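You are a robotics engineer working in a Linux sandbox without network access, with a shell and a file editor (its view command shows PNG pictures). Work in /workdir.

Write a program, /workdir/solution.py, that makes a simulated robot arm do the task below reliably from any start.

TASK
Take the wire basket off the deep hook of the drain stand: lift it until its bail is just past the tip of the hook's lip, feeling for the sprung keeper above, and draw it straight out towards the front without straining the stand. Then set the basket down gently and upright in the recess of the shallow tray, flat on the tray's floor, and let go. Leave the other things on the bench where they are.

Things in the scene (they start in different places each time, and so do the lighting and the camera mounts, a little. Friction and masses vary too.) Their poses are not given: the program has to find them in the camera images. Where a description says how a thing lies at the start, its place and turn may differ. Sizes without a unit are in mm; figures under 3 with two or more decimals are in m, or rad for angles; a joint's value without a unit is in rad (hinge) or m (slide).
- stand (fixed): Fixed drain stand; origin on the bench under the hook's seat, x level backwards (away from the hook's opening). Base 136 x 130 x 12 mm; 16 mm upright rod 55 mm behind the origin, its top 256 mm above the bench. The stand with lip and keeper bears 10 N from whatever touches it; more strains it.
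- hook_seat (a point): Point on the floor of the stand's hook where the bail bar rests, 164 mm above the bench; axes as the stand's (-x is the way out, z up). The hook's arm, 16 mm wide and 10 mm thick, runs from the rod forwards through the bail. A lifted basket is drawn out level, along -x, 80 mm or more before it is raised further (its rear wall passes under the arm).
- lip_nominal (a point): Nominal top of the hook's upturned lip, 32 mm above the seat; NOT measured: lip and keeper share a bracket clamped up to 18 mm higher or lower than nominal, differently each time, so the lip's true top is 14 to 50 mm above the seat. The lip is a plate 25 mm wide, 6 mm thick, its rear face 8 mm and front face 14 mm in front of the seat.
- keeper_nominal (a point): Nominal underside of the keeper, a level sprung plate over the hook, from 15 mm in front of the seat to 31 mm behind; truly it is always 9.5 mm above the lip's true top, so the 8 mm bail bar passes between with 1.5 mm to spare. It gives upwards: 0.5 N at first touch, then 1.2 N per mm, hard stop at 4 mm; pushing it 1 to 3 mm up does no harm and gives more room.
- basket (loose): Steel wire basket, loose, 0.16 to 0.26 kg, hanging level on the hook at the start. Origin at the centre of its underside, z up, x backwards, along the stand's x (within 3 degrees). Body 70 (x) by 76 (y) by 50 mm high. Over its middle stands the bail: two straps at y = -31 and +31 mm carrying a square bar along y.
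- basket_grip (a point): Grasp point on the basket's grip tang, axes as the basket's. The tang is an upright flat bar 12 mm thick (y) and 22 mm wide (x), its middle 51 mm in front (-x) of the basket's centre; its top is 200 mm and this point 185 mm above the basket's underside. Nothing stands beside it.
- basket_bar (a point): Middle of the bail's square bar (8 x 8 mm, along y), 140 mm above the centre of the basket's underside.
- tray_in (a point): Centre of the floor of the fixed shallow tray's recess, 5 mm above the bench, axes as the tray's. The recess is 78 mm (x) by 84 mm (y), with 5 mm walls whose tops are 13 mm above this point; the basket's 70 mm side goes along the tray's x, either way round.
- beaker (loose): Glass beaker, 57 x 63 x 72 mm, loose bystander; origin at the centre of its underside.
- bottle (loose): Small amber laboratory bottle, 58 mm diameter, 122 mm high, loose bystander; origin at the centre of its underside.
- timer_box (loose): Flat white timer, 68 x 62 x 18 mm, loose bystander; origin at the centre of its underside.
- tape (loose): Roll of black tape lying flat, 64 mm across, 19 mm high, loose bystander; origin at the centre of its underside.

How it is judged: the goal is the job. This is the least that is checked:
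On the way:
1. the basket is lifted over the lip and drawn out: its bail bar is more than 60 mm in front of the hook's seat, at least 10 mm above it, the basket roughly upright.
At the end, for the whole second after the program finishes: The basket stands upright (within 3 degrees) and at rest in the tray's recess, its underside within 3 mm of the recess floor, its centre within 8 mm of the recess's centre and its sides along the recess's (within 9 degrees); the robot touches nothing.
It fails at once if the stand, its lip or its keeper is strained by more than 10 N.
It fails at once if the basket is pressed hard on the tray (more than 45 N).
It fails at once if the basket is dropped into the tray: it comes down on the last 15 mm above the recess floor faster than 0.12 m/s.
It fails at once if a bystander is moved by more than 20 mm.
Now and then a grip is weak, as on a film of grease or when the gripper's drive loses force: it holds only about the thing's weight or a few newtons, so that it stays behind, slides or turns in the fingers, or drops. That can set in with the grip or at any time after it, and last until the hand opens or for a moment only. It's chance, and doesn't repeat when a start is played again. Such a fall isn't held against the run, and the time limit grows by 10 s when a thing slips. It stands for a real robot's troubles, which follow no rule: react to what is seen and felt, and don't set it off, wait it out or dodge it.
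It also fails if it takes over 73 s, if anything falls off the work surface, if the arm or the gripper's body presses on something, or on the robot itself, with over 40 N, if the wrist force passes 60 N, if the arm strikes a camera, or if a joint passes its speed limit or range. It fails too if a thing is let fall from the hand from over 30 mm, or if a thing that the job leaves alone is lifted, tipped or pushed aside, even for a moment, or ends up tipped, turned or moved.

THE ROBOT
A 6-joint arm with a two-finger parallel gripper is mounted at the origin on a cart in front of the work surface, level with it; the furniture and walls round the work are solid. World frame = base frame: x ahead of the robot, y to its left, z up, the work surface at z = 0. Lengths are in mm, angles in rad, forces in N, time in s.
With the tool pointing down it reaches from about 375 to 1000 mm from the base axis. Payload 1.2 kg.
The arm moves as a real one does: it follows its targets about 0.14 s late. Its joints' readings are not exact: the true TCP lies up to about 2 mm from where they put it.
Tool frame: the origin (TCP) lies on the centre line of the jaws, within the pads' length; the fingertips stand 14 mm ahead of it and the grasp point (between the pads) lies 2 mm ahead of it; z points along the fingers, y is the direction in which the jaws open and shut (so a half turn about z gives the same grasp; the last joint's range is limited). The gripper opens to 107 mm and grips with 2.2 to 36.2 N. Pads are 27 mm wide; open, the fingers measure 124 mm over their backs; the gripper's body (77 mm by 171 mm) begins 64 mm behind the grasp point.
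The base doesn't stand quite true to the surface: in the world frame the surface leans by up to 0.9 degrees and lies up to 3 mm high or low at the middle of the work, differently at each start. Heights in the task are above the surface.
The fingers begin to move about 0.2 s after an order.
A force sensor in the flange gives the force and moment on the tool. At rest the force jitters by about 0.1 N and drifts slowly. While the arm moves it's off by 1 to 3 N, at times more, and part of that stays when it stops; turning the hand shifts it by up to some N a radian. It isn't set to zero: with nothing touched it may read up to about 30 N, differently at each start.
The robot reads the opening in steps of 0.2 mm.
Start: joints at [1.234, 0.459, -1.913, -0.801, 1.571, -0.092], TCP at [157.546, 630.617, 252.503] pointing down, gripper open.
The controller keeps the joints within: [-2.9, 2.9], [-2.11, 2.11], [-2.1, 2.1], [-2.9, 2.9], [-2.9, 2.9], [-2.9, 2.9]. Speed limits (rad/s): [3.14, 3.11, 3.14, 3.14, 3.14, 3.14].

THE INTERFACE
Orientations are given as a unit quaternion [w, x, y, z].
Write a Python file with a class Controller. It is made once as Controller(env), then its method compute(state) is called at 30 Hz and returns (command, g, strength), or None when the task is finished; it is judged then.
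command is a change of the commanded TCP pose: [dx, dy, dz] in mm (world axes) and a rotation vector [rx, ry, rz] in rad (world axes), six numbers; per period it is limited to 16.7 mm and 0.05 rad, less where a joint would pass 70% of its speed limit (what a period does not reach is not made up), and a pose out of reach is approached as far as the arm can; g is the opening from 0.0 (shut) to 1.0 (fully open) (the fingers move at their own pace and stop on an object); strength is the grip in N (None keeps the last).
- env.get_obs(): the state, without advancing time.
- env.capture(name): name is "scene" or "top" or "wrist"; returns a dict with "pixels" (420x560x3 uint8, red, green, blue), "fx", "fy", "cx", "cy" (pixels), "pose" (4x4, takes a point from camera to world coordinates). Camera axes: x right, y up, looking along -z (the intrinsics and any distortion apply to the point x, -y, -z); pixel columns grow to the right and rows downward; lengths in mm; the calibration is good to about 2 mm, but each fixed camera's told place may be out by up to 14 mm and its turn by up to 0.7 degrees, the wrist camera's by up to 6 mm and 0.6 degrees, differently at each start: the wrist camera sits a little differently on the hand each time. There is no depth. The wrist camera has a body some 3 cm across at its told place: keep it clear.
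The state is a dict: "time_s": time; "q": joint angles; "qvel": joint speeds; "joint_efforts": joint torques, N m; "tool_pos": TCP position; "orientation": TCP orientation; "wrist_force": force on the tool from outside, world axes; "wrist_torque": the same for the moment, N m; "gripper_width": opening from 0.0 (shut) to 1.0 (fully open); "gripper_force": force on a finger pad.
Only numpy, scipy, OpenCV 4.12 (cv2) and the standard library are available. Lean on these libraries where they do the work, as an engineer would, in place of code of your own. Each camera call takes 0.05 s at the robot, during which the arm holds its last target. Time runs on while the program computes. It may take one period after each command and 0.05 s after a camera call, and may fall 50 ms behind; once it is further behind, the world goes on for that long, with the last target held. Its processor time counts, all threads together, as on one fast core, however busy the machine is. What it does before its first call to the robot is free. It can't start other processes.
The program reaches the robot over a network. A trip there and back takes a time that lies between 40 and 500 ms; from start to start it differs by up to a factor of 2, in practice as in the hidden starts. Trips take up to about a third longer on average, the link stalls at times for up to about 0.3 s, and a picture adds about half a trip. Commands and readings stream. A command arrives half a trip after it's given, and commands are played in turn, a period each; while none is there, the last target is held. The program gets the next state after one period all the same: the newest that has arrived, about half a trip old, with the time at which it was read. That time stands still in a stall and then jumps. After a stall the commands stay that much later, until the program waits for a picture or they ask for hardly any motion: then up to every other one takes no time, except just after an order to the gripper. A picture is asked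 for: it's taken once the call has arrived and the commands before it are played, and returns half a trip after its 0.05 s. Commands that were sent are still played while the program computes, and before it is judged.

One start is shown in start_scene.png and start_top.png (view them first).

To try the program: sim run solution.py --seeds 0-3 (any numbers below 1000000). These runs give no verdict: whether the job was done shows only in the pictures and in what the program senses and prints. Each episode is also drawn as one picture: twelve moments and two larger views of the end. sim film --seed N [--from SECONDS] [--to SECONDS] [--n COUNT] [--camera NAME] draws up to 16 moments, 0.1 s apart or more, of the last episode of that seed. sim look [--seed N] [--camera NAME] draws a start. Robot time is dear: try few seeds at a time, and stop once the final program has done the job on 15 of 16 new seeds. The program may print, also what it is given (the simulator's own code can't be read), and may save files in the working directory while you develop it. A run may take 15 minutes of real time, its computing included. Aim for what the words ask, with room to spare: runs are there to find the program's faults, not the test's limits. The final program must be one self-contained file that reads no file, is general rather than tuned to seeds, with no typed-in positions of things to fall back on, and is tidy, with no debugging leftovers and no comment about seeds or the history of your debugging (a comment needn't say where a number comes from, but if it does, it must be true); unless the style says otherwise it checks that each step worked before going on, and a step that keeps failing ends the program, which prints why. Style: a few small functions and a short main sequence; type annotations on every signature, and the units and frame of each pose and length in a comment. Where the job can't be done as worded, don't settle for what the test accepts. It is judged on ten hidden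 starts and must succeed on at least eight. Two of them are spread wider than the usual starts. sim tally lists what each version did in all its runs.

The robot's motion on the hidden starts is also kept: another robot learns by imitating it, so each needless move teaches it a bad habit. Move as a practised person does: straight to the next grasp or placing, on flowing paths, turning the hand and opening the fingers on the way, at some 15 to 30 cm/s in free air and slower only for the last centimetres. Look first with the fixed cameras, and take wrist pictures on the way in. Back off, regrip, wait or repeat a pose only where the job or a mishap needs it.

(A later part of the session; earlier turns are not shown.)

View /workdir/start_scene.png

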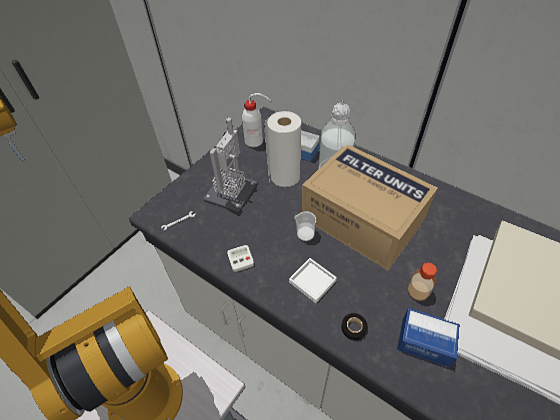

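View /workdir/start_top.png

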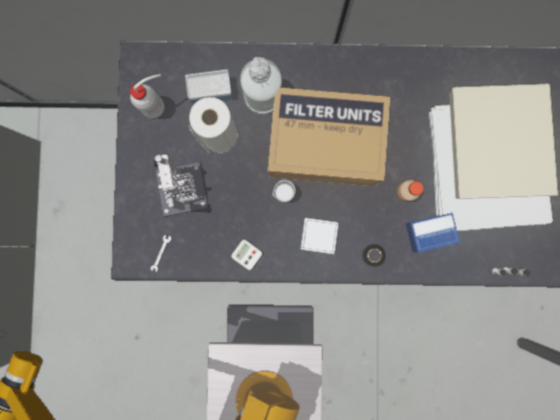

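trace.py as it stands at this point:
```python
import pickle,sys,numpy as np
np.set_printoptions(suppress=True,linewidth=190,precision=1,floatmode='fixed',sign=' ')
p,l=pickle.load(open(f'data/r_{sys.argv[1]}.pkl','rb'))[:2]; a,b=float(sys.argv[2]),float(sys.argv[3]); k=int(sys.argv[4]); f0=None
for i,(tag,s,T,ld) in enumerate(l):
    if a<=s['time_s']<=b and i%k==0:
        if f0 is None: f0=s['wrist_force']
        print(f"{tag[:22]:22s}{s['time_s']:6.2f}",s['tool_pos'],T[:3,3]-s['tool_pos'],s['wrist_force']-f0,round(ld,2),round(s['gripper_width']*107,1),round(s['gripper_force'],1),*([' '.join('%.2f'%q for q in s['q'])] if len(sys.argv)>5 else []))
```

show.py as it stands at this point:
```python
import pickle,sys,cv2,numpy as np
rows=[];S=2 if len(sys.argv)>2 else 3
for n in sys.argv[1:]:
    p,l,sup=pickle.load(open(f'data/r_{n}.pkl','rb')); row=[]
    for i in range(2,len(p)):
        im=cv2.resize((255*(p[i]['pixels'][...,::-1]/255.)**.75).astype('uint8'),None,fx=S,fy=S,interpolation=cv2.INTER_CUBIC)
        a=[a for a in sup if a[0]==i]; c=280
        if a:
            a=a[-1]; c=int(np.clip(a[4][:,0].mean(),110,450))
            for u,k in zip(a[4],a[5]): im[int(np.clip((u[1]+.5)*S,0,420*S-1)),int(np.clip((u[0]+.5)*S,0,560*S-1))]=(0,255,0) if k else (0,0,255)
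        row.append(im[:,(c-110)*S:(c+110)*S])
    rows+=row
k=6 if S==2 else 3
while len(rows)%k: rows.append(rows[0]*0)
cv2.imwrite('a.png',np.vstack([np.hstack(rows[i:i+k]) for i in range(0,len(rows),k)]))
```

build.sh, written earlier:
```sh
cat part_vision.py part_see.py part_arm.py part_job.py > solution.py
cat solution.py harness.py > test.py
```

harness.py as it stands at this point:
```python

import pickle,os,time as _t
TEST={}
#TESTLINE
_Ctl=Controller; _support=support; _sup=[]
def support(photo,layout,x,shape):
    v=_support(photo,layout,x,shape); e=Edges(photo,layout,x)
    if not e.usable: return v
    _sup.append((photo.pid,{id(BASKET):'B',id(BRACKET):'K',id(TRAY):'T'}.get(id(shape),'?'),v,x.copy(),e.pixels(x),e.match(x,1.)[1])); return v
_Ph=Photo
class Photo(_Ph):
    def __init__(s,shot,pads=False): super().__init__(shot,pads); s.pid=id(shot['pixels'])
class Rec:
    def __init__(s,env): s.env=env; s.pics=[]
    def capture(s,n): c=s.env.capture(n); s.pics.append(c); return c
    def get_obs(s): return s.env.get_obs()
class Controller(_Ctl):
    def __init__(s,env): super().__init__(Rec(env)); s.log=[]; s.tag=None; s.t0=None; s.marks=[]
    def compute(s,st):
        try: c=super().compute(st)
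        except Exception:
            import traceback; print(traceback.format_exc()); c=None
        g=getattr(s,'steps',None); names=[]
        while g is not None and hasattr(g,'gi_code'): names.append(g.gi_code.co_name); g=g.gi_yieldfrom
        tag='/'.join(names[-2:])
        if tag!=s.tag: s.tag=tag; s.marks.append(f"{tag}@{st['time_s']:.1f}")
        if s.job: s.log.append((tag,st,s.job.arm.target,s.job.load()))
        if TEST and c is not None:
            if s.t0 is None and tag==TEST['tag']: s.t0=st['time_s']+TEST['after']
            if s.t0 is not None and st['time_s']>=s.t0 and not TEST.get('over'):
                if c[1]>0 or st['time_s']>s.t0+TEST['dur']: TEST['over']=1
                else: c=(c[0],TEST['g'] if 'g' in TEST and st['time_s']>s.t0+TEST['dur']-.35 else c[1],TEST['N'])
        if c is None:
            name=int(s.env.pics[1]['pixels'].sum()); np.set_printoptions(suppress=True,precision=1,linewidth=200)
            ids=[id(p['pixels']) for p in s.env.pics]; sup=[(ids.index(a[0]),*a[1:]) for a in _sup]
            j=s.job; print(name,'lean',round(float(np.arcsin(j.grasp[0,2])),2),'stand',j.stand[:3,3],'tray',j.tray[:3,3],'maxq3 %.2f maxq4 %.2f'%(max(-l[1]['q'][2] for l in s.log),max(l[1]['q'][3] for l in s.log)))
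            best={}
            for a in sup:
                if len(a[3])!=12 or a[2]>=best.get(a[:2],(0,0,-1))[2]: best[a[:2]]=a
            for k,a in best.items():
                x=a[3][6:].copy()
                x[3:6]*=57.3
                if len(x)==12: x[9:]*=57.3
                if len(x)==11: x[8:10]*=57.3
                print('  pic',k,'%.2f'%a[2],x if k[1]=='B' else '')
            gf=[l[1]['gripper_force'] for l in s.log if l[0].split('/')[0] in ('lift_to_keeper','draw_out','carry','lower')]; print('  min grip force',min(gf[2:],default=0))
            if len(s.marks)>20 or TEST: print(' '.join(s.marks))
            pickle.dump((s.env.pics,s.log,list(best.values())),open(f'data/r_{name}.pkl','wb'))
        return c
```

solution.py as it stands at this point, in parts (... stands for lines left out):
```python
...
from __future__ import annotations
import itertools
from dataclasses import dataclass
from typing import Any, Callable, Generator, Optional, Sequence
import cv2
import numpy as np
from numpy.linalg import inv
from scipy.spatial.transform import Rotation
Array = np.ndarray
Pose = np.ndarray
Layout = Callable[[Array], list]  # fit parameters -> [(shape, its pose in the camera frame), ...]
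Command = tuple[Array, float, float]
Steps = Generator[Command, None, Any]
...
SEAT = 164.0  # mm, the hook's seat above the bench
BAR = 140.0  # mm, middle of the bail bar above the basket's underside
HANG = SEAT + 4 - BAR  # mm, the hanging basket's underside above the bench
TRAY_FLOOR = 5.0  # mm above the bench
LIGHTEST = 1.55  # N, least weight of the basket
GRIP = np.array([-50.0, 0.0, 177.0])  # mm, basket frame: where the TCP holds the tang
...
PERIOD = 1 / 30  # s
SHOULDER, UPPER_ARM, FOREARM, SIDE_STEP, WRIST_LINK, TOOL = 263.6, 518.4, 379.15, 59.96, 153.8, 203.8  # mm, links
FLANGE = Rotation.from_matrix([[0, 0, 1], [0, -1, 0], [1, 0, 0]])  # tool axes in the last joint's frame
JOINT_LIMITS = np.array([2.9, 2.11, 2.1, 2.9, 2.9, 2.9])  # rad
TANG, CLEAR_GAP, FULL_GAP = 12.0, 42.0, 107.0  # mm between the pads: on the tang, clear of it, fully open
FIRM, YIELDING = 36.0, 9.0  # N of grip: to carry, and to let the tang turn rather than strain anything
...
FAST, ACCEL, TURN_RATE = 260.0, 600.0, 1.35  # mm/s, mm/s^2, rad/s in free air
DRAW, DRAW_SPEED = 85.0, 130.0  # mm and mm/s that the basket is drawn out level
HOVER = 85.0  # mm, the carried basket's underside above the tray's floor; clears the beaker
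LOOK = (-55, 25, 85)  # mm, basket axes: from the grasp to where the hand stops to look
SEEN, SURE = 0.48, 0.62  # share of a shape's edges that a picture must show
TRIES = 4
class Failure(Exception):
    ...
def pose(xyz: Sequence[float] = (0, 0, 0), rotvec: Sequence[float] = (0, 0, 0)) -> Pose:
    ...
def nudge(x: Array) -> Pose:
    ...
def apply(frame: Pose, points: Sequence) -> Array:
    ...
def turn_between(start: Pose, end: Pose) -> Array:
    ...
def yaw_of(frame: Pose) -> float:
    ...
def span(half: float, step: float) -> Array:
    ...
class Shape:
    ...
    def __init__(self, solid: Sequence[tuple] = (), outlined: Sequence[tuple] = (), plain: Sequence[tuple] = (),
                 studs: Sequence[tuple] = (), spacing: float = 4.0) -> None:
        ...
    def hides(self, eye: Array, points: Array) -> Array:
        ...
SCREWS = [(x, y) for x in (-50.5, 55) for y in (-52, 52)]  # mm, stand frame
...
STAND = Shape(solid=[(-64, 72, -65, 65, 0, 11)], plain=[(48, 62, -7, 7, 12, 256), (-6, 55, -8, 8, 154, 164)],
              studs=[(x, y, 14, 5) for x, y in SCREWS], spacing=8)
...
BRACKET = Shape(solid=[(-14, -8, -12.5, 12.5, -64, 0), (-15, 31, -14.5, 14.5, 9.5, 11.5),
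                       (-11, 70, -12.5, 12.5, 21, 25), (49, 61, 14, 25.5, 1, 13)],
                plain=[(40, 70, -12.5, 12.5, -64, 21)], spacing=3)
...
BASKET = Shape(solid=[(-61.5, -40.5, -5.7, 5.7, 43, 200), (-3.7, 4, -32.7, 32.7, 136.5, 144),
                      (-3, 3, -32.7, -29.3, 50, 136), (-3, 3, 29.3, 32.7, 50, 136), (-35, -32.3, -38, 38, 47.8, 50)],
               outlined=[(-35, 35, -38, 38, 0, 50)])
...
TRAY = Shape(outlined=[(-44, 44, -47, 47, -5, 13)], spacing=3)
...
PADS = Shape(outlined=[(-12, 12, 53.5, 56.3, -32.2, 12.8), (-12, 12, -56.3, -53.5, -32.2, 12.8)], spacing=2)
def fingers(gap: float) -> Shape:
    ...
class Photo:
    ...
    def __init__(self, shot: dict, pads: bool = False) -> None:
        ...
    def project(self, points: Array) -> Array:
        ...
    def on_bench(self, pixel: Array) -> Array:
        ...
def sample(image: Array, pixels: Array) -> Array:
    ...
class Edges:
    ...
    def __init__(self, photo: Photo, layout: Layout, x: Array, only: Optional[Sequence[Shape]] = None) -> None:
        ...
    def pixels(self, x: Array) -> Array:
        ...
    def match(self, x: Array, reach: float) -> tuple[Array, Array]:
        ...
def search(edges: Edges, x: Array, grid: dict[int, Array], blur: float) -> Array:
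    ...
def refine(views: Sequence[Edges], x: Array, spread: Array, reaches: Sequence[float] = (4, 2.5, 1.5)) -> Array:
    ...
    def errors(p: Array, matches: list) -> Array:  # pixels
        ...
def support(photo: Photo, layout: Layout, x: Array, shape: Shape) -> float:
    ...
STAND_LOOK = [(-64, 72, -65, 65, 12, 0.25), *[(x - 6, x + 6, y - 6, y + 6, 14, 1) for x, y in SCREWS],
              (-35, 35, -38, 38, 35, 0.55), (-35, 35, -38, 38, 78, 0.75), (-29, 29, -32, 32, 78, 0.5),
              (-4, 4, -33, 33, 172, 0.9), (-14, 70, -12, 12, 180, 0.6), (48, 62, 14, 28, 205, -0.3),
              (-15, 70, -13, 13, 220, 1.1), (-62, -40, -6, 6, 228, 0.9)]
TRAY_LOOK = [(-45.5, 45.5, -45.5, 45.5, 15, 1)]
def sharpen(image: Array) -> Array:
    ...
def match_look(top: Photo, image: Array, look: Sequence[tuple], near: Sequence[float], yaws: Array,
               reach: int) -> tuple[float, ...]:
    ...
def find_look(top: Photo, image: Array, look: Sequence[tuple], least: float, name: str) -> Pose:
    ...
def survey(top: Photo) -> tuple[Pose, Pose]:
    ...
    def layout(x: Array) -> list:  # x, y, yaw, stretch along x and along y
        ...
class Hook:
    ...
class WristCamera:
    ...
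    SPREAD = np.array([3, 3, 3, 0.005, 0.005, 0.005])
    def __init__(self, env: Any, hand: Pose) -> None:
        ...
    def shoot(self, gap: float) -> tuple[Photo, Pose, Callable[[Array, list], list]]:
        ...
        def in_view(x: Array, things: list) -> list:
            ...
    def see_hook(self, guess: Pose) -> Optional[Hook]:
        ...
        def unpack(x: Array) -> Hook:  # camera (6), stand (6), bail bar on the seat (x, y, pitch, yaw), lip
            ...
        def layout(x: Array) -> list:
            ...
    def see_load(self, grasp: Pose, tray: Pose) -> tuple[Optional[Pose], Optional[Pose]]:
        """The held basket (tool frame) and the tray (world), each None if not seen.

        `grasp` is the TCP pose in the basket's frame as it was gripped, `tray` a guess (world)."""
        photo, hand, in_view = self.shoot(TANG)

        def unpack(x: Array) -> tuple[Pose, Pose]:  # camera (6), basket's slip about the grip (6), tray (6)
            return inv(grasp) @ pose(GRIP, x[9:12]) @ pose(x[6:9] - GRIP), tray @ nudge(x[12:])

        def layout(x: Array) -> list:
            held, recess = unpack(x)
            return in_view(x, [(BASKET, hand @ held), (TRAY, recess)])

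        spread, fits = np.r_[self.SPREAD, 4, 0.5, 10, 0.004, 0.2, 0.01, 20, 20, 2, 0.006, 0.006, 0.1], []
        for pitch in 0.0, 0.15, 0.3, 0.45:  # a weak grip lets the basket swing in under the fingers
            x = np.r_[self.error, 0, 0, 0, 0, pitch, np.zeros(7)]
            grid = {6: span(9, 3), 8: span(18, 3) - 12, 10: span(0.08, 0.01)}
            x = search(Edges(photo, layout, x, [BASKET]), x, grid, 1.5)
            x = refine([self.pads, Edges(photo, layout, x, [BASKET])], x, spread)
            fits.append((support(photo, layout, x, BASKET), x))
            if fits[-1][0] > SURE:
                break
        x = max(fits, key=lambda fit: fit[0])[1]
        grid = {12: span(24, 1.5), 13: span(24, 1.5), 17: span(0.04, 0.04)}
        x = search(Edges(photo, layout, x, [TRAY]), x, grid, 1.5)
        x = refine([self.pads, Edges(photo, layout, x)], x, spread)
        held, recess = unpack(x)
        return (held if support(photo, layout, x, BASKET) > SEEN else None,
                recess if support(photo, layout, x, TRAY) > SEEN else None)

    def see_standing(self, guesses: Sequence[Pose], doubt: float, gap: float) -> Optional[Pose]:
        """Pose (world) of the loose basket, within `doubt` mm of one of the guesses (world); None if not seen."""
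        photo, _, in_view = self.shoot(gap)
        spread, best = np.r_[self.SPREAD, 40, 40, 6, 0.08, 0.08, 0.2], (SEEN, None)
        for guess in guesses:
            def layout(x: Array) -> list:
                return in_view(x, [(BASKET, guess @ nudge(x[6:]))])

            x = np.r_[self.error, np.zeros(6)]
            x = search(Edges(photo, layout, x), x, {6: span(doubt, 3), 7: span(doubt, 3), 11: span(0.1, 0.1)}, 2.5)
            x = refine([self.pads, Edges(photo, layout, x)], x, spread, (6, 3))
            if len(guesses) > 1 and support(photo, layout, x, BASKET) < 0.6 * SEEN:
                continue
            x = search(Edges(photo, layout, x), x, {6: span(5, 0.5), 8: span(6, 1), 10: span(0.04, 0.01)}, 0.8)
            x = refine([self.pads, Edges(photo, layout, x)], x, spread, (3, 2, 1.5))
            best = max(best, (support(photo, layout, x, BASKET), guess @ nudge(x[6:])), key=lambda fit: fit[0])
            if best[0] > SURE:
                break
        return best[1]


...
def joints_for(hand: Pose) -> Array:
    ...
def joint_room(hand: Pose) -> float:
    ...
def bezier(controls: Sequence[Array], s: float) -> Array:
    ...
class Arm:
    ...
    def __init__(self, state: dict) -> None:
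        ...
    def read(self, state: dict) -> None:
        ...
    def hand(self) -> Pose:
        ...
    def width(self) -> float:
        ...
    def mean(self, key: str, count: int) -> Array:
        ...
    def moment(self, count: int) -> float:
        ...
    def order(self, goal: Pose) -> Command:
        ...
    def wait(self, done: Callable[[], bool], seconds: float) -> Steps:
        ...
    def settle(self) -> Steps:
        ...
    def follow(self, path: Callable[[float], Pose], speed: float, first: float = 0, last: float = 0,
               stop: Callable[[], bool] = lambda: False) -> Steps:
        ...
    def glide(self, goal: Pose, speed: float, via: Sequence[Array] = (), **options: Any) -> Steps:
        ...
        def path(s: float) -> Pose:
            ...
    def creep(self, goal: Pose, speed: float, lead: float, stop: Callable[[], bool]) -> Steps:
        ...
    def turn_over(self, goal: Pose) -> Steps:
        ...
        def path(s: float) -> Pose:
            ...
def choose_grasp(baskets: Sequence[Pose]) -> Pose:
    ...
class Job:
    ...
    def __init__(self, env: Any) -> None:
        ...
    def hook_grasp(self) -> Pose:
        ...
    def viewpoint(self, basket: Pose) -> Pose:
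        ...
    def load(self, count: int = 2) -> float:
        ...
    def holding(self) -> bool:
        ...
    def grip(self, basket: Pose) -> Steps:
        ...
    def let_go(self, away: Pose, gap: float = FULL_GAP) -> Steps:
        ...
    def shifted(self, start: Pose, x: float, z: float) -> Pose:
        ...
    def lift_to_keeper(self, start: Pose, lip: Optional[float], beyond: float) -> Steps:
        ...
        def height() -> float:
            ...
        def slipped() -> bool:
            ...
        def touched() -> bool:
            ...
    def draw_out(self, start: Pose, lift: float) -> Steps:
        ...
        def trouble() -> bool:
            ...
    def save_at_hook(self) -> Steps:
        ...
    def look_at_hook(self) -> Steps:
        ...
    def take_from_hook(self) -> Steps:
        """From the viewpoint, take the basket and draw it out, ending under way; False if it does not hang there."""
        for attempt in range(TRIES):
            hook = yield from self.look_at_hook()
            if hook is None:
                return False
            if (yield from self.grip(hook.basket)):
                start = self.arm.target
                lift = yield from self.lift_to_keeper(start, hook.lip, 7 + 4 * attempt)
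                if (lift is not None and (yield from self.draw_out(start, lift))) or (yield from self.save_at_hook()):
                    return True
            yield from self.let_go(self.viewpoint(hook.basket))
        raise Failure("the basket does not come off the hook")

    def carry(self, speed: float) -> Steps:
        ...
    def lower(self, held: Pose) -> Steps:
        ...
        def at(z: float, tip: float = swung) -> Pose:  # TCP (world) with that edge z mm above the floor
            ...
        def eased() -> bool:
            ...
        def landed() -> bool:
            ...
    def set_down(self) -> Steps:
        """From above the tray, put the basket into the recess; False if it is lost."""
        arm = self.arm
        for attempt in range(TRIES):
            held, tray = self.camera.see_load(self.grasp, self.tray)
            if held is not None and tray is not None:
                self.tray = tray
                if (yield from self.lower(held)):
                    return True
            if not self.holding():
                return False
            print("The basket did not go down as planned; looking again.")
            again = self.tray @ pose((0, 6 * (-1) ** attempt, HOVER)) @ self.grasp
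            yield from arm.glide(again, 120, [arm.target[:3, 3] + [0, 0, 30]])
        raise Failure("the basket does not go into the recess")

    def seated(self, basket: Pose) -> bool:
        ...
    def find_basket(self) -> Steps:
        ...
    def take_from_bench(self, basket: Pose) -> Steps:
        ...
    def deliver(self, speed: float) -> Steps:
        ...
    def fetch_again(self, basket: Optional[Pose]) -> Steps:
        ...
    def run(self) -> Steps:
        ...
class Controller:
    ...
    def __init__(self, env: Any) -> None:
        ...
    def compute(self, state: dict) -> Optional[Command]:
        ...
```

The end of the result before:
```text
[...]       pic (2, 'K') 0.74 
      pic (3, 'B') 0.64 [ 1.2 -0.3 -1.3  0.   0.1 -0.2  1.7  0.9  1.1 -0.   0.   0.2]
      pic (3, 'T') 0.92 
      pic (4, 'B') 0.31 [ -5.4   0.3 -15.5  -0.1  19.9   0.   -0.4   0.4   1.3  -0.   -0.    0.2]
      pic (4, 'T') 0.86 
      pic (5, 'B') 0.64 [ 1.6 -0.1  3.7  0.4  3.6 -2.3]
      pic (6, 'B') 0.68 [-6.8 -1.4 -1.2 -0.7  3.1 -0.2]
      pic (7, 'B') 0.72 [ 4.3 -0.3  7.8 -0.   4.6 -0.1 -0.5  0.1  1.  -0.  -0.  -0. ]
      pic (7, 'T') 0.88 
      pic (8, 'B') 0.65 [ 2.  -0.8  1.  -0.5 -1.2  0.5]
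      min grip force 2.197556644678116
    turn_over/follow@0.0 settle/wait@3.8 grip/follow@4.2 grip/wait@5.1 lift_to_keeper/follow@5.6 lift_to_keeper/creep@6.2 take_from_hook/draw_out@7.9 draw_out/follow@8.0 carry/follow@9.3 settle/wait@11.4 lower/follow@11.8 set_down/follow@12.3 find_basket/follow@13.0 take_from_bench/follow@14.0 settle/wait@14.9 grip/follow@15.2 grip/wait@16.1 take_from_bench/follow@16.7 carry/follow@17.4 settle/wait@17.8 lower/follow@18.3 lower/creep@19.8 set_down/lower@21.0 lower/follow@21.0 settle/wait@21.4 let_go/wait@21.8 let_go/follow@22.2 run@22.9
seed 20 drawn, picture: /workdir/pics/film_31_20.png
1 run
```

```bash
cd /workdir; python3 trace.py 91700265 7.3 10 2; python3 trace.py 91700265 12.4 15.4 3; python3 trace.py 91700265 18.8 20.5 3; python3 trace.py 100601094 11.8 13.2 3; python3 trace.py 100601094 16 17.4 3; python3 show.py 100601094 91700265
```

View /workdir/a.png

```text
lift_to_keeper/creep    7.31 [ 538.8  265.5  236.6] [-0.5  0.7  1.6] [ 0.0  0.0  0.0] 2.18 11.9 36.0
lift_to_keeper/creep    7.38 [ 538.8  265.5  236.9] [-0.5  0.7  1.6] [ 0.1  0.4 -0.2] 2.14 11.9 36.0
lift_to_keeper/creep    7.44 [ 538.8  265.5  237.2] [-0.5  0.7  1.6] [-0.4  0.5  0.1] 2.15 11.9 36.0
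lift_to_keeper/creep    7.51 [ 538.8  265.5  237.5] [-0.5  0.7  1.6] [ 0.0  0.3  0.1] 2.21 11.9 36.0
lift_to_keeper/creep    7.58 [ 538.8  265.5  237.8] [-0.5  0.7  1.6] [ 0.2  0.2 -0.1] 2.23 11.9 36.0
lift_to_keeper/creep    7.64 [ 538.8  265.5  238.1] [-0.5  0.7  1.6] [-0.1  0.5 -0.3] 2.19 11.9 36.0
lift_to_keeper/creep    7.71 [ 538.8  265.5  238.4] [-0.5  0.7  1.6] [-0.0  0.7 -0.1] 2.23 11.9 36.0
lift_to_keeper/creep    7.78 [ 538.8  265.5  238.7] [-0.5  0.7  1.6] [-0.2  0.1 -1.1] 2.62 11.9 36.0
lift_to_keeper/creep    7.84 [ 538.8  265.5  238.9] [-0.4  0.7  1.7] [ 0.2  0.3 -1.0] 2.79 11.9 36.0
draw_out/follow         7.91 [ 538.8  265.5  239.1] [-0.9  0.7  1.4] [ 0.3 -0.1 -1.4] 2.98 11.9 36.0
draw_out/follow         7.97 [ 538.8  265.5  239.4] [-1.8  0.9  1.1] [ 0.3 -0.1 -1.7] 3.13 11.9 36.0
draw_out/follow         8.04 [ 538.8  265.5  239.7] [-2.7  1.0  0.8] [ 0.4  0.0 -1.8] 3.34 11.9 36.0
draw_out/follow         8.11 [ 538.8  265.5  239.9] [-3.7  1.1  0.6] [ 0.1  0.4 -2.2] 3.62 11.9 36.0
save_at_hook/follow     8.41 [ 536.1  265.7  240.7] [-0.8  0.9 -1.9] [ 0.2  0.2 -0.0] 1.03 11.9 36.0
save_at_hook/follow     8.47 [ 535.8  265.8  240.6] [-0.4  0.8 -3.8] [ 0.5  0.3 -0.4] 2.23 11.9 36.0
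save_at_hook/follow     8.54 [ 535.7  265.9  240.5] [-0.1  0.7 -5.7] [ 0.5  0.3  0.1] 2.05 12.1 9.0
save_at_hook/follow     8.61 [ 535.7  265.9  240.3] [ 0.1  0.6 -7.5] [ 0.6  0.1  0.2] 2.13 12.1 9.0
save_at_hook/follow     8.68 [ 535.8  266.0  239.6] [ 0.1  0.5 -8.7] [ 0.3  0.5  0.3] 2.0 12.1 9.0
save_at_hook/follow     8.74 [ 535.9  266.0  237.9] [ 0.2  0.5 -9.1] [ 0.1 -0.0  0.3] 2.01 12.1 9.0
save_at_hook/follow     8.81 [ 536.0  266.0  235.9] [ 0.3  0.4 -9.0] [ 0.5  0.4 -0.4] 2.12 12.1 9.0
save_at_hook/follow     8.88 [ 536.1  266.1  233.6] [ 0.4  0.3 -8.8] [ 0.3 -0.1 -0.6] 2.07 12.1 9.0
save_at_hook/follow     8.94 [ 536.2  266.1  231.5] [ 0.5  0.3 -8.6] [ 0.1 -0.1  0.4] 2.06 12.1 9.0
save_at_hook/follow     9.01 [ 536.4  266.2  229.4] [ 0.5  0.2 -8.5] [ 0.4  0.2  0.3] 2.14 12.1 9.0
save_at_hook/follow     9.07 [ 536.6  266.2  227.3] [ 0.5  0.2 -8.4] [ 0.1  0.5  0.2] 2.1 12.1 9.0
save_at_hook/follow     9.14 [ 536.8  266.0  225.3] [ 0.5  0.3 -8.4] [ 0.0  0.0  0.4] 2.07 12.1 9.0
save_at_hook/follow     9.21 [ 537.0  265.9  223.3] [ 0.4  0.4 -8.4] [-0.4  0.2  0.0] 2.02 12.1 9.0
save_at_hook/follow     9.28 [ 537.2  265.9  221.3] [ 0.4  0.4 -8.4] [ 0.4  0.7  0.5] 2.0 12.1 9.0
save_at_hook/follow     9.34 [ 537.4  265.8  219.3] [ 0.4  0.5 -8.4] [ 0.3  0.5  0.7] 2.03 12.1 9.0
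save_at_hook/wait       9.41 [ 537.6  265.7  217.4] [ 0.2  0.5 -6.5] [-0.2  0.3  0.2] 2.02 12.1 9.0
save_at_hook/wait       9.47 [ 537.8  265.7  215.4] [-0.0  0.6 -4.6] [-0.2  0.5  0.4] 2.04 12.1 9.0
save_at_hook/wait       9.54 [ 538.0  265.6  213.4] [-0.2  0.6 -2.6] [-0.3 -0.1  0.2] 2.06 12.1 9.0
let_go/wait             9.61 [ 538.1  265.6  211.7] [-0.3  0.7 -0.9] [-0.1  0.2  0.2] 2.09 12.1 9.0
let_go/wait             9.68 [ 538.2  265.6  210.8] [-0.3  0.7 -0.0] [ 0.3  0.2  0.2] 2.12 12.1 9.0
let_go/wait             9.74 [ 538.2  265.6  210.7] [-0.4  0.7  0.1] [-0.5  0.2  1.6] 1.02 12.1 9.0
let_go/wait             9.81 [ 538.2  265.6  210.7] [-0.4  0.7  0.1] [-0.2  0.5  1.7] 0.97 12.1 9.0
let_go/wait             9.88 [ 538.3  265.6  210.6] [-0.5  0.7  0.2] [-0.4  0.2  2.0] 0.89 12.1 9.0
let_go/wait             9.94 [ 538.3  265.6  210.6] [-0.5  0.6  0.2] [-0.1  0.4  2.6] -0.12 15.4 0.0
grip/wait              12.49 [ 537.3  266.4  208.7] [ 0.4 -0.4 -0.9] [ 0.0  0.0  0.0] -0.2 33.5 0.0
grip/wait              12.59 [ 537.5  266.4  208.7] [ 0.3 -0.4 -0.9] [ 0.5 -0.1 -0.3] -0.17 14.1 0.0
lift_to_keeper/follow  12.69 [ 537.5  266.4  208.7] [ 0.5 -0.4  3.1] [-0.6  0.5 -0.0] 0.04 11.9 36.0
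lift_to_keeper/follow  12.79 [ 537.5  266.4  208.7] [ 1.0 -0.5 10.1] [-0.5  0.3  0.0] 0.4 11.9 36.0
lift_to_keeper/follow  12.89 [ 537.7  266.4  209.0] [ 1.3 -0.6 16.8] [ 0.2 -0.3 -3.1] 1.88 11.9 36.0
lift_to_keeper/follow  12.99 [ 537.8  266.2  212.5] [ 1.7 -0.4 20.2] [ 0.1 -0.8 -2.5] 2.41 11.9 36.0
lift_to_keeper/creep   13.09 [ 538.4  266.1  219.4] [ 1.2 -0.4 15.9] [ 0.3 -0.0 -2.8] 2.18 11.9 36.0
lift_to_keeper/creep   13.19 [ 538.9  266.1  226.9] [ 0.6 -0.3  8.3] [ 1.3 -0.8 -2.8] 2.18 11.9 36.0
lift_to_keeper/creep   13.29 [ 539.4  266.0  233.1] [ 0.2 -0.3  2.3] [ 0.8 -0.6 -2.3] 2.01 11.9 36.0
lift_to_keeper/creep   13.39 [ 539.6  266.0  235.5] [ 0.0 -0.2  0.3] [ 0.2 -0.5 -2.7] 2.02 11.9 36.0
lift_to_keeper/creep   13.49 [ 539.4  265.9  235.8] [ 0.2 -0.2  0.5] [ 0.3 -0.5 -2.9] 2.23 11.9 36.0
lift_to_keeper/creep   13.59 [ 539.4  265.9  236.0] [ 0.2 -0.2  0.7] [ 0.2 -0.5 -2.8] 2.23 11.9 36.0
lift_to_keeper/creep   13.69 [ 539.4  265.9  236.2] [ 0.2 -0.2  1.0] [ 0.1 -0.5 -2.8] 2.2 11.9 36.0
lift_to_keeper/creep   13.79 [ 539.4  265.9  236.6] [ 0.2 -0.2  1.0] [ 0.0 -0.5 -3.1] 2.21 11.9 36.0
lift_to_keeper/creep   13.89 [ 539.4  265.9  237.2] [ 0.2 -0.2  0.9] [ 0.0 -0.3 -2.8] 2.2 11.9 36.0
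lift_to_keeper/creep   13.99 [ 539.4  265.9  237.8] [ 0.1 -0.2  0.8] [ 0.4 -0.3 -3.1] 2.21 11.9 36.0
lift_to_keeper/creep   14.09 [ 539.4  265.9  238.3] [ 0.1 -0.2  0.7] [ 0.2 -1.1 -2.8] 2.24 11.9 36.0
lift_to_keeper/creep   14.19 [ 539.4  265.9  238.7] [ 0.1 -0.2  0.7] [ 0.3 -1.0 -3.0] 2.18 11.9 36.0
lift_to_keeper/creep   14.29 [ 539.4  265.9  239.2] [ 0.1 -0.2  0.7] [ 0.5 -0.6 -3.0] 2.18 11.9 36.0
lift_to_keeper/creep   14.39 [ 539.4  265.9  239.7] [ 0.1 -0.2  0.7] [ 0.5 -0.8 -2.9] 2.2 11.9 36.0
lift_to_keeper/creep   14.49 [ 539.4  265.9  240.1] [ 0.1 -0.2  0.7] [ 0.7 -0.9 -3.0] 2.2 11.9 36.0
lift_to_keeper/creep   14.59 [ 539.4  265.9  240.6] [ 0.1 -0.2  0.7] [ 0.5 -0.7 -2.8] 2.23 11.9 36.0
lift_to_keeper/creep   14.69 [ 539.4  265.9  241.0] [ 0.1 -0.2  0.7] [ 0.3 -0.7 -3.3] 2.21 11.9 36.0
lift_to_keeper/creep   14.79 [ 539.4  265.9  241.4] [ 0.1 -0.2  0.7] [ 0.6 -0.2 -4.0] 2.71 11.9 36.0
draw_out/follow        14.89 [ 539.4  265.9  241.7] [-0.8 -0.0  1.3] [ 0.7 -0.4 -4.3] 3.02 11.9 36.0
draw_out/follow        14.99 [ 539.4  265.9  242.1] [-2.1  0.2  0.9] [ 0.6 -0.5 -4.8] 3.33 11.9 36.0
draw_out/follow        15.09 [ 539.3  265.9  242.8] [-3.4  0.4  0.2] [ 0.7 -0.8 -4.9] 3.93 11.9 36.0
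draw_out/follow        15.19 [ 538.7  265.8  243.4] [-4.2  0.7 -0.4] [ 1.4 -0.5 -6.0] 4.21 11.9 36.0
draw_out/follow        15.29 [ 537.1  265.9  243.5] [-4.1  0.8 -0.6] [ 1.1 -0.3 -6.3] 4.64 11.9 36.0
draw_out/follow        15.39 [ 535.7  266.2  243.6] [-4.0  0.7 -0.6] [ 1.0 -0.9 -6.4] 4.71 11.9 36.0
lower/follow           18.83 [ 448.1 -208.2  269.7] [-0.1 -0.3 -4.1] [ 0.0  0.0  0.0] 2.0 11.9 36.0
lower/follow           18.93 [ 448.2 -208.4  269.7] [ -0.1  -1.3 -14.0] [-0.1  0.1  0.1] 1.97 11.9 36.0
lower/follow           19.03 [ 448.2 -208.8  269.0] [ -0.2  -2.2 -27.9] [-0.1  0.4  0.5] 1.88 11.9 36.0
lower/follow           19.13 [ 448.6 -209.7  264.0] [ -0.5  -2.2 -37.8] [ 0.3 -0.7  0.5] 1.52 11.9 36.0
lower/follow           19.23 [ 448.4 -211.0  253.4] [ -0.3  -1.3 -38.4] [ 0.3  0.2 -0.4] 1.6 11.9 36.0
lower/follow           19.33 [ 448.1 -212.4  239.0] [ -0.0   0.1 -28.9] [ 0.8 -0.5  0.4] 1.79 11.9 36.0
set_down/follow        19.43 [ 448.1 -213.2  224.7] [ -0.0   0.9 -16.2] [ 0.2 -0.8  0.3] 0.28 12.1 2.2
set_down/follow        19.53 [ 448.0 -213.3  214.3] [ 0.1  1.1  0.1] [ 1.1 -0.9 -1.4] 0.93 12.1 2.2
set_down/follow        19.63 [ 448.0 -213.2  209.9] [-0.0  1.4 15.9] [ 0.2 -1.0  0.0] -1.0 12.1 2.2
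set_down/follow        19.73 [ 448.0 -213.3  209.7] [-0.4  2.4 28.1] [ 0.3 -0.7 -0.2] 0.66 12.1 2.2
set_down/follow        19.83 [ 447.7 -212.7  215.5] [-0.5  3.0 34.1] [-0.5 -0.5 -0.6] 1.39 12.1 2.2
set_down/follow        19.93 [ 448.0 -212.1  226.7] [-1.4  4.1 34.1] [-0.0 -0.4  0.3] 0.99 12.1 2.2
set_down/follow        20.03 [ 447.8 -211.4  239.1] [-1.6  4.5 28.0] [-0.5 -0.3  0.4] 1.07 12.1 2.2
settle/wait            20.38 [ 446.3 -208.4  266.8] [-0.1  1.5  0.8] [ 0.2 -0.4 -0.1] 1.16 12.1 2.2
lower/follow           20.48 [ 446.1 -208.2  267.1] [ 1.9  0.2 -0.7] [ 0.1 -0.1 -0.1] 1.31 12.1 2.2
lower/follow           11.82 [ 433.0 -221.7  265.9] [-0.0  0.2 -4.1] [ 0.0  0.0  0.0] 1.37 11.9 36.0
lower/follow           11.93 [ 433.1 -221.9  265.8] [  0.1   0.6 -14.0] [-0.1 -0.1 -0.1] 1.34 11.9 36.0
lower/follow           12.03 [ 433.3 -222.2  264.8] [  0.1   1.1 -27.7] [-0.1 -0.8  0.4] 1.32 11.9 36.0
lower/follow           12.12 [ 433.5 -222.4  259.3] [ -0.0   1.4 -36.9] [ 0.9 -0.7  0.6] 1.12 11.9 36.0
lower/follow           12.22 [ 433.6 -222.3  248.2] [ -0.0   1.4 -36.6] [ 0.5 -0.4  0.1] 0.7 12.1 2.2
set_down/follow        12.32 [ 433.5 -222.2  233.8] [ -0.0   1.3 -22.7] [-0.1 -1.2 -0.1] 0.48 12.1 2.2
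set_down/follow        12.43 [ 433.4 -222.0  220.2] [ 0.2  1.2 -1.0] [ 0.2 -0.7 -0.8] 1.07 12.1 2.2
set_down/follow        12.53 [ 433.1 -221.6  212.0] [  0.8   1.4  19.1] [-0.5 -0.5 -0.5] 0.82 12.1 2.3
set_down/follow        12.62 [ 433.2 -221.6  212.6] [  1.2   2.5  30.4] [ 0.4 -0.6 -1.2] 0.4 12.1 2.2
set_down/follow        12.72 [ 433.2 -221.6  221.1] [  1.9   3.9  33.8] [ 0.1 -1.7 -2.2] 0.97 12.1 2.2
set_down/follow        12.82 [ 433.9 -221.2  233.2] [  1.9   5.0  30.7] [ 0.6 -1.0 -1.4] 0.76 12.1 2.2
set_down/follow        12.93 [ 434.6 -220.0  245.6] [  1.5   4.4  21.3] [ 0.1 -0.8  1.8] -0.24 16.1 0.0
grip/follow            16.04 [ 440.8 -216.9  220.7] [  9.6  -5.3 -30.0] [ 0.0  0.0  0.0] -0.35 42.2 0.0
grip/wait              16.14 [ 445.6 -220.2  206.3] [  5.0  -2.2 -16.8] [ 0.5  0.8 -0.6] -0.47 42.0 0.0
grip/wait              16.24 [ 448.6 -221.6  195.7] [ 2.0 -0.8 -6.2] [ 0.3  0.5  0.2] -0.38 42.0 0.0
grip/wait              16.34 [ 450.0 -222.1  190.6] [ 0.6 -0.3 -1.1] [ 0.1 -0.3  0.9] -0.34 42.0 0.0
grip/wait              16.44 [ 450.7 -222.3  189.8] [-0.1 -0.1 -0.3] [ 0.1 -0.4  1.0] -0.39 42.0 0.0
grip/wait              16.54 [ 450.9 -222.4  189.7] [-0.3 -0.0 -0.2] [ 0.4 -0.2  0.9] -0.31 32.0 0.0
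grip/wait              16.64 [ 450.9 -222.4  189.7] [-0.4  0.0 -0.2] [ 0.2 -0.4  1.1] -0.27 12.4 0.2
take_from_bench/follow 16.74 [ 451.0 -222.5  189.7] [-0.4  0.1  3.8] [ 0.2 -0.2  1.3] -0.56 11.9 36.0
take_from_bench/follow 16.84 [ 451.0 -222.5  189.7] [-0.5  0.1 13.8] [ 0.5 -0.6  1.2] -0.6 11.9 36.0
take_from_bench/follow 16.94 [ 451.0 -222.4  190.0] [-0.4  0.1 25.5] [ 0.7 -0.0 -1.6] 0.43 11.9 36.0
take_from_bench/follow 17.04 [ 450.6 -222.2  194.6] [-0.0 -0.2 32.9] [ 0.5  0.8 -0.8] 0.93 11.9 36.0
take_from_bench/follow 17.14 [ 450.8 -222.3  205.0] [-0.2 -0.0 34.5] [-0.1 -0.1 -1.3] 0.74 11.9 36.0
take_from_bench/follow 17.24 [ 451.0 -222.4  217.4] [-0.4  0.1 34.0] [ 1.5 -0.1 -1.1] 0.66 11.9 36.0
take_from_bench/follow 17.34 [ 451.1 -222.4  229.7] [-0.5  0.1 30.0] [ 0.8 -0.5 -0.3] 0.68 11.9 36.0
```

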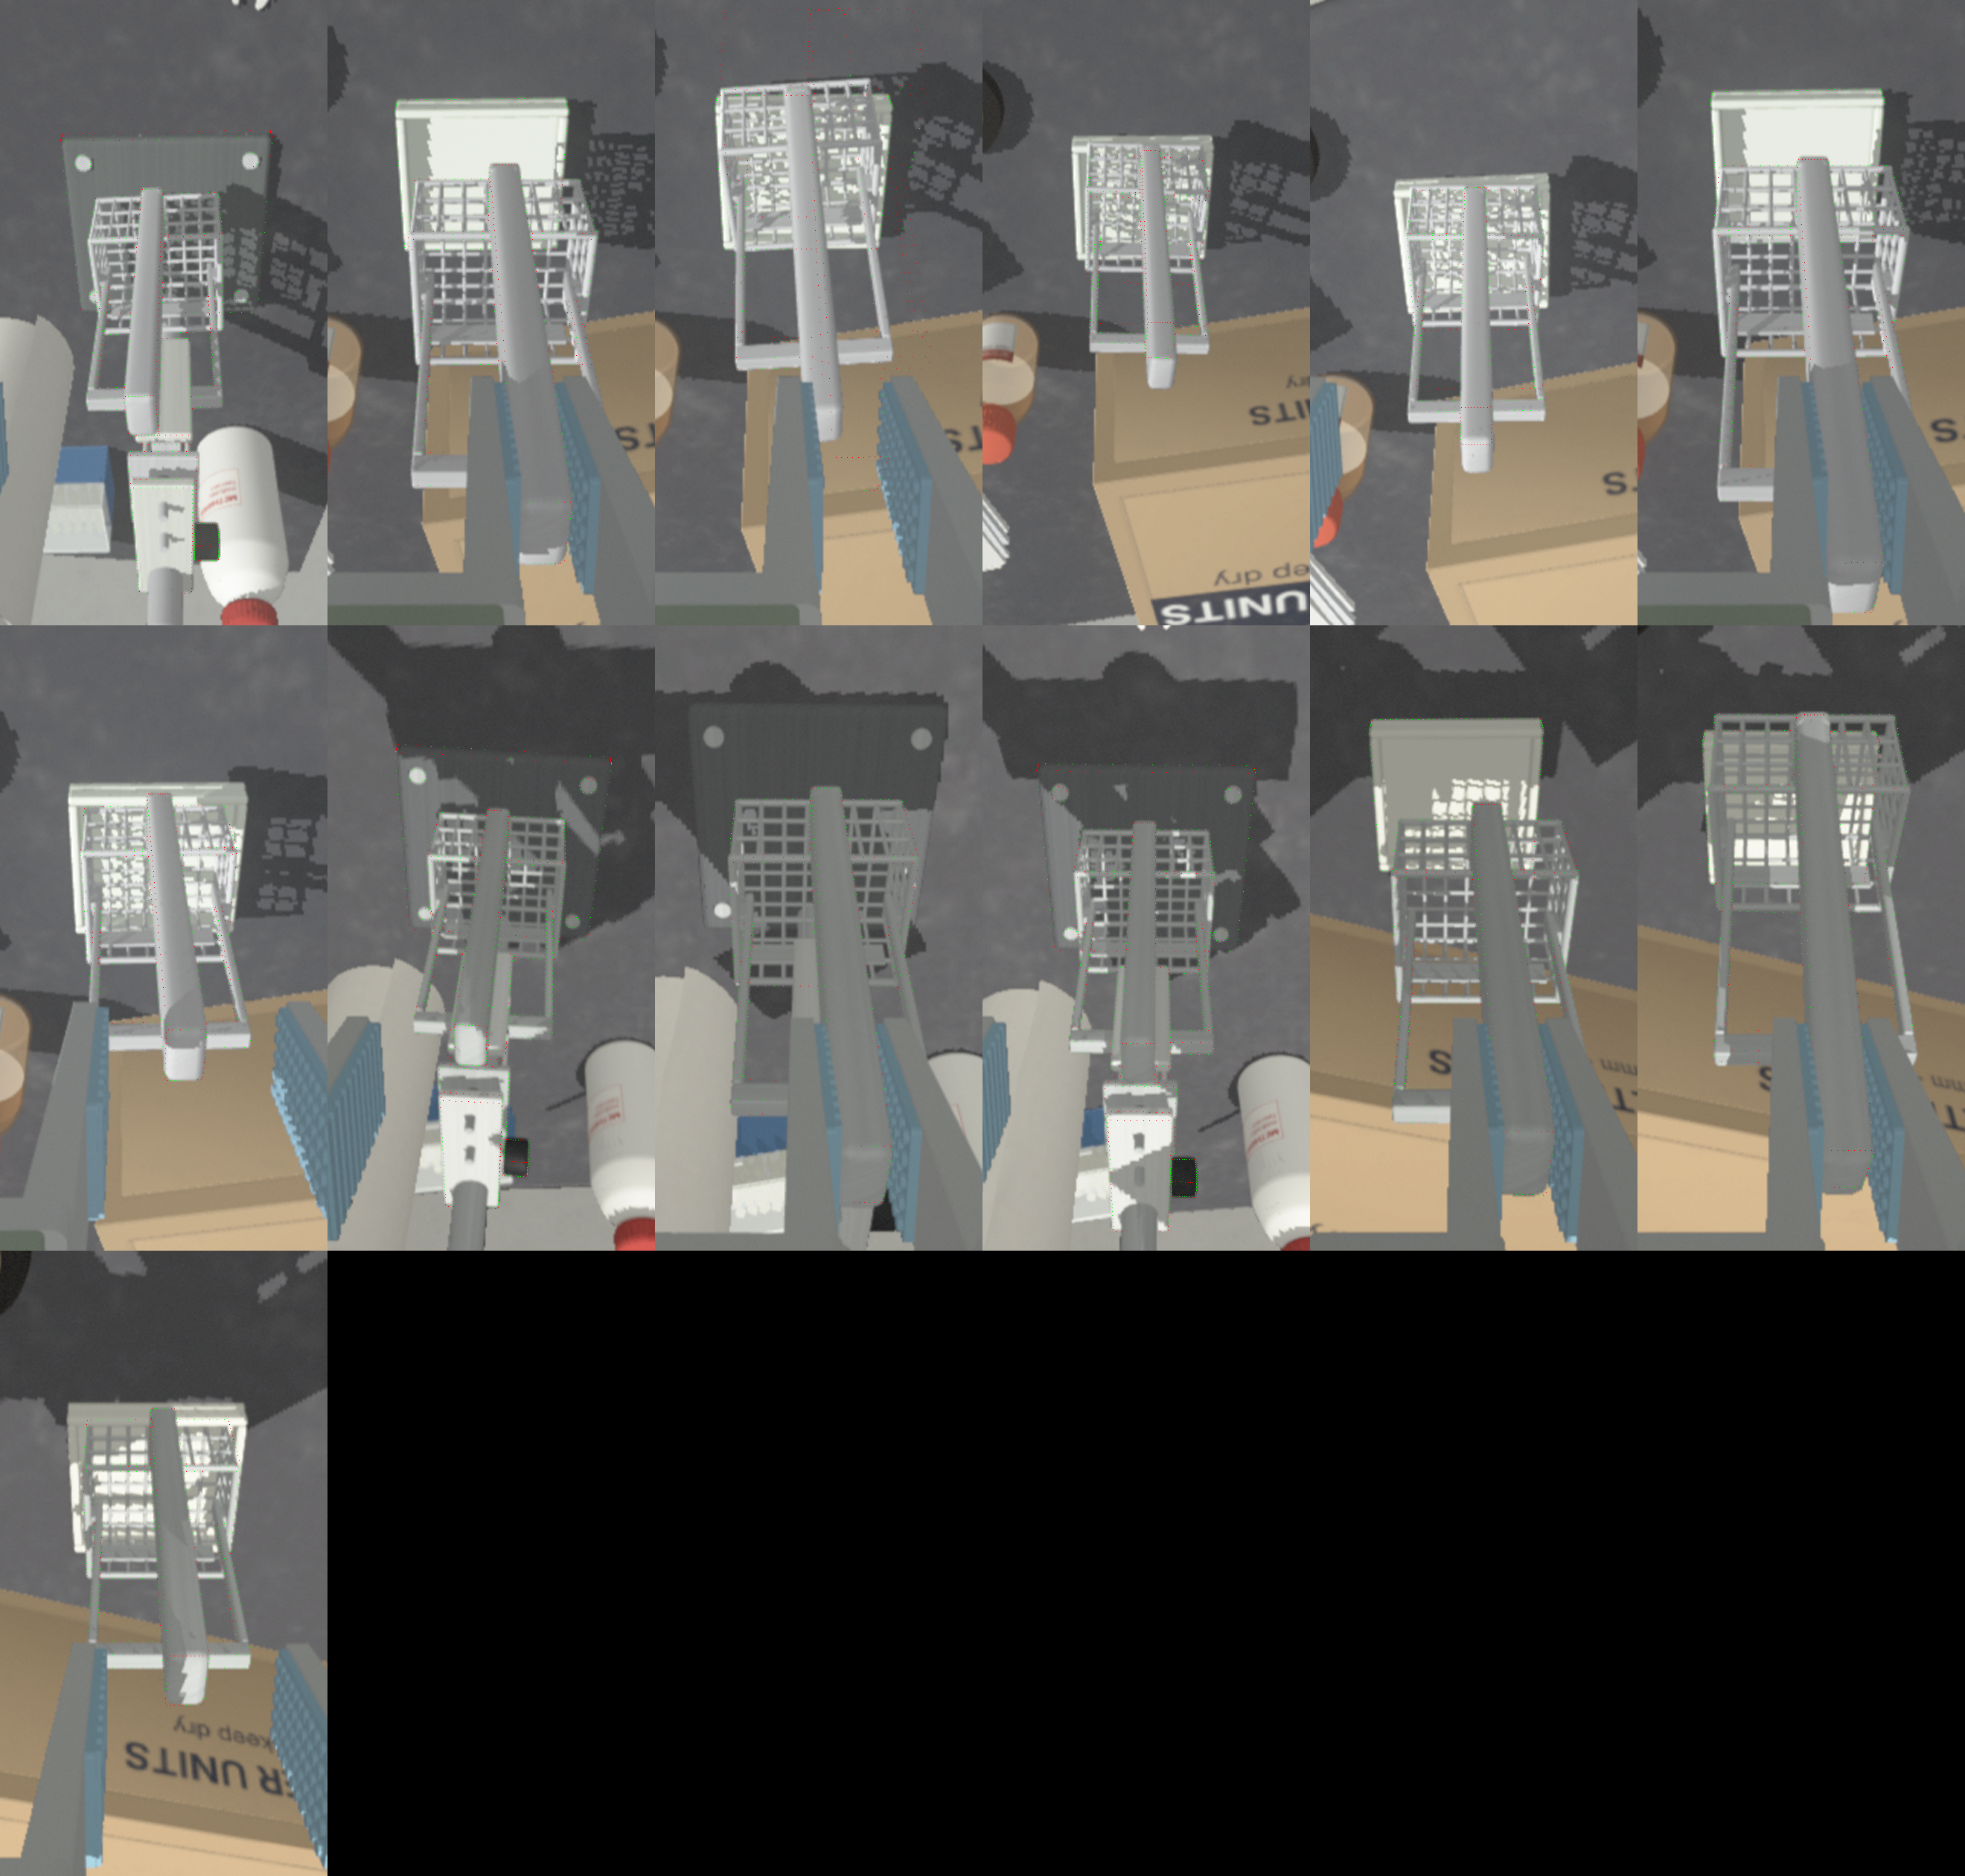

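```bash
cd /workdir; python3 - <<'E'
s=open('solution.py').read()
s=s.replace("""            x = search(Edges(photo, layout, x), x, {6: span(5, 0.5), 8: span(6, 1), 10: span(0.04, 0.01)}, 0.8)
            x = refine([self.pads, Edges(photo, layout, x)], x, spread, (3, 2, 1.5))
""","""            for half, blur in (0.16, 1.1), (0.06, 0.8):
                grid = {6: span(8, 1), 8: span(9, 1.5), 10: span(half, half / 12)}
                x = search(Edges(photo, layout, x), x, grid, blur)
                x = refine([self.pads, Edges(photo, layout, x)], x, spread, (2.5, 1.5))
""")
s=s.replace("""        grid = {12: span(24, 1.5), 13""","""        grid = {6: span(6, 1), 8: span(6, 1.5), 10: span(0.06, 0.005)}
        x = search(Edges(photo, layout, x, [BASKET]), x, grid, 0.8)
        grid = {12: span(24, 1.5), 13""")
s=s.replace("""        x = refine([self.pads, Edges(photo, layout, x)], x, spread)
        held, recess""","""        x = refine([self.pads, Edges(photo, layout, x)], x, spread, (3, 2, 1.5))
        held, recess""")
i=s.index("        for attempt in range(TRIES):\n            held, tray"); j=s.index('        raise Failure("the basket does not go into')
s=s[:i]+'''        for attempt in range(TRIES + 1):
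            held, tray = self.camera.see_load(self.grasp, self.tray)
            centred = arm.target if held is None else arm.target @ held  # world
            aside = np.r_[(self.tray - centred)[:2, 3], 0] if held is not None else np.zeros(3)
            if held is not None and tray is not None and np.linalg.norm(aside) < 30:
                self.tray = tray
                if (yield from self.lower(held)):
                    return True
            if not self.holding():
                return False
            print("The basket has shifted or was not seen well; looking again.")
            above = self.tray @ pose((0, 5 * (-1) ** attempt, HOVER))
            again = above @ self.grasp
            if held is not None:
                again[:2, 3] += (above - again @ held)[:2, 3]
            yield from arm.glide(again, 120, [np.r_[arm.target[:2, 3], again[2, 3]]])
'''+s[j:]
s=s.replace('''            centred = arm.target if held is None else arm.target @ held  # world
            aside = np.r_[(self.tray - centred)[:2, 3], 0] if held is not None else np.zeros(3)
            if held is not None and tray is not None and np.linalg.norm(aside) < 30:
''','''            swung_away = held is None or np.linalg.norm((arm.target @ held - self.tray)[:2, 3]) > 30
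            if tray is not None and not swung_away:
''')
open('solution.py','w').write(s)
E
sh build.sh; python3 replay.py; cat > t_st.py <<'E'
import pickle,time
import solution as M
from solution import *
np.set_printoptions(suppress=True,precision=1,linewidth=200)
_s=M.support; L=[]
def sup(*a): v=_s(*a); L.append(round(v,2)); return v
M.support=sup
class Env:
    def capture(s,n): return s.c
for name,it,ids in (('100601094',3,(5,6,8)),('91700265',5,(7,)),('92026516',5,(6,))):
    p,l,_=pickle.load(open(f'data/r_{name}.pkl','rb')); env=Env(); env.c=p[0]; cam=WristCamera(env,Arm(l[0][1]).hand()); st,tr=survey(Photo(p[1]))
    env.c=p[2]; h=cam.see_hook(st); tr=pose(h.stand[:3,3]-st[:3,3])@tr; env.c=p[it]; _,tr=cam.see_load(pose(GRIP,(0,np.pi-(.28 if name=='92026516' else .35),0)),tr)
    for i in ids:
        env.c=p[i]; L.clear(); t=time.process_time(); b=cam.see_standing([tr],9,107 if i<7 and name=='100601094' else 42); r=inv(tr)@b; print(name,i,r[:3,3],turn_between(np.eye(4),r)*57.3,L,time.process_time()-t)
E
python3 t_st.py
```

```text
90499909 [-1.3 -0.8 -0.1  0.1 -0.5 -0.2  0.2  1.8  0.5 -0.8  2.4] [ 73.9  69.0  68.2  93.1  78.5] 0.30 0.17
91881006 [  0.6 -71.4  -0.0  -8.8   1.1  -0.1  -3.3  -8.6  -2.3  -0.1  -1.9] [ 74.6  76.4  71.2  58.8  61.0] 2.43 0.33
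91899910 [-0.2 -7.2 -0.7 -3.7  0.4 -0.7 -1.8  2.6 -0.1 -0.1  1.5] [ 69.7  80.7  65.2  86.8  72.0] 0.32 0.20
92081511 [ 1.7  1.2 -1.0  0.2  0.3 -0.9 -0.1  0.1  1.4  0.3 -0.4] [ 72.7  78.1  66.5  90.8  72.3] 0.29 0.20
92430298 [-0.8  0.5 -0.3 -0.4 -2.0 -0.3 -1.1 -1.5  0.1  0.9 -2.3] [ 66.5  71.9  70.4  87.7  77.4] 0.23 0.22
92450614 [ 0.8  0.4 -0.8 -0.4  0.3 -1.0 -0.4  1.0 -0.3 -0.9  2.4] [ 81.0  72.7  75.7  88.5  73.4] 0.32 0.18
92606339 [ 0.9 -0.3 -0.6 -0.7  0.4 -0.7 -0.5 -0.1 -0.4  0.3  0.3] [ 77.6  81.3  71.8  88.5  72.0] 0.24 0.17
92886347 [ 0.5  0.9  0.1 -0.6  1.1 -0.6 -0.5 -0.7  0.7  1.0 -0.8] [ 75.9  75.6  74.7  93.8  72.3] 0.35 0.18
92969641 [ 1.1  0.5 -0.4 -1.0  1.5 -0.9 -0.7  0.6 -0.5 -0.2  2.0] [ 78.4  77.3  72.0  90.0  80.2] 0.23 0.18
93434501 [ 0.6 -0.8 -0.5 -0.5 -0.3 -0.3 -0.4  0.9  0.7 -0.7  2.3] [ 73.8  79.1  71.5  84.5  76.9] 0.33 0.20
93772194 [ 0.0  0.2 -0.3 -0.1  0.6 -0.8  0.0  0.3  0.3  0.3 -0.3] [ 72.9  77.4  68.2  90.7  68.7] 0.49 0.18
94615974 [-1.4  1.7  0.1 -1.0  2.3 -0.6 -0.9 -0.3  1.2 -0.1  1.3] [ 67.8  55.2  71.5  90.8  72.1] 0.24 0.19
94762558 [-1.6 -0.4 -0.3  0.4 -0.3 -0.5  0.4 -0.7  0.3  0.9  1.5] [ 70.8  60.9  74.8  84.6  73.6] 0.57 0.35
touch-lip, bottom xyz, grip xyz, putz, final xyz
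[ 0.5  0.2 -0.3 -0.5  0.4 -0.6 -0.5  0.1  0.3 -0.1  1.3]
[ 0.9  0.9  0.3  0.7  1.0  0.4  0.6  1.1  0.6  0.6  1.7]
100601094 5 [-7.8  1.2  9.1] [ 0.1  8.7 -2.5] [0.65] 0.1919426350000002
100601094 6 [-12.7   0.4   9.4] [-0.4 10.7 -2.4] [0.71] 0.18679832800000007
100601094 8 [ 1.5 -0.6  1.9] [-0.5 -1.2  0.4] [0.64] 0.19054012600000014
91700265 7 [-2.3  1.5  0.6] [-0.  -0.8 -0.1] [0.74] 0.20383047799999998
92026516 6 [ 0.  -1.3  2.9] [-0.4 -0.4  0.7] [0.73] 0.203904992
```

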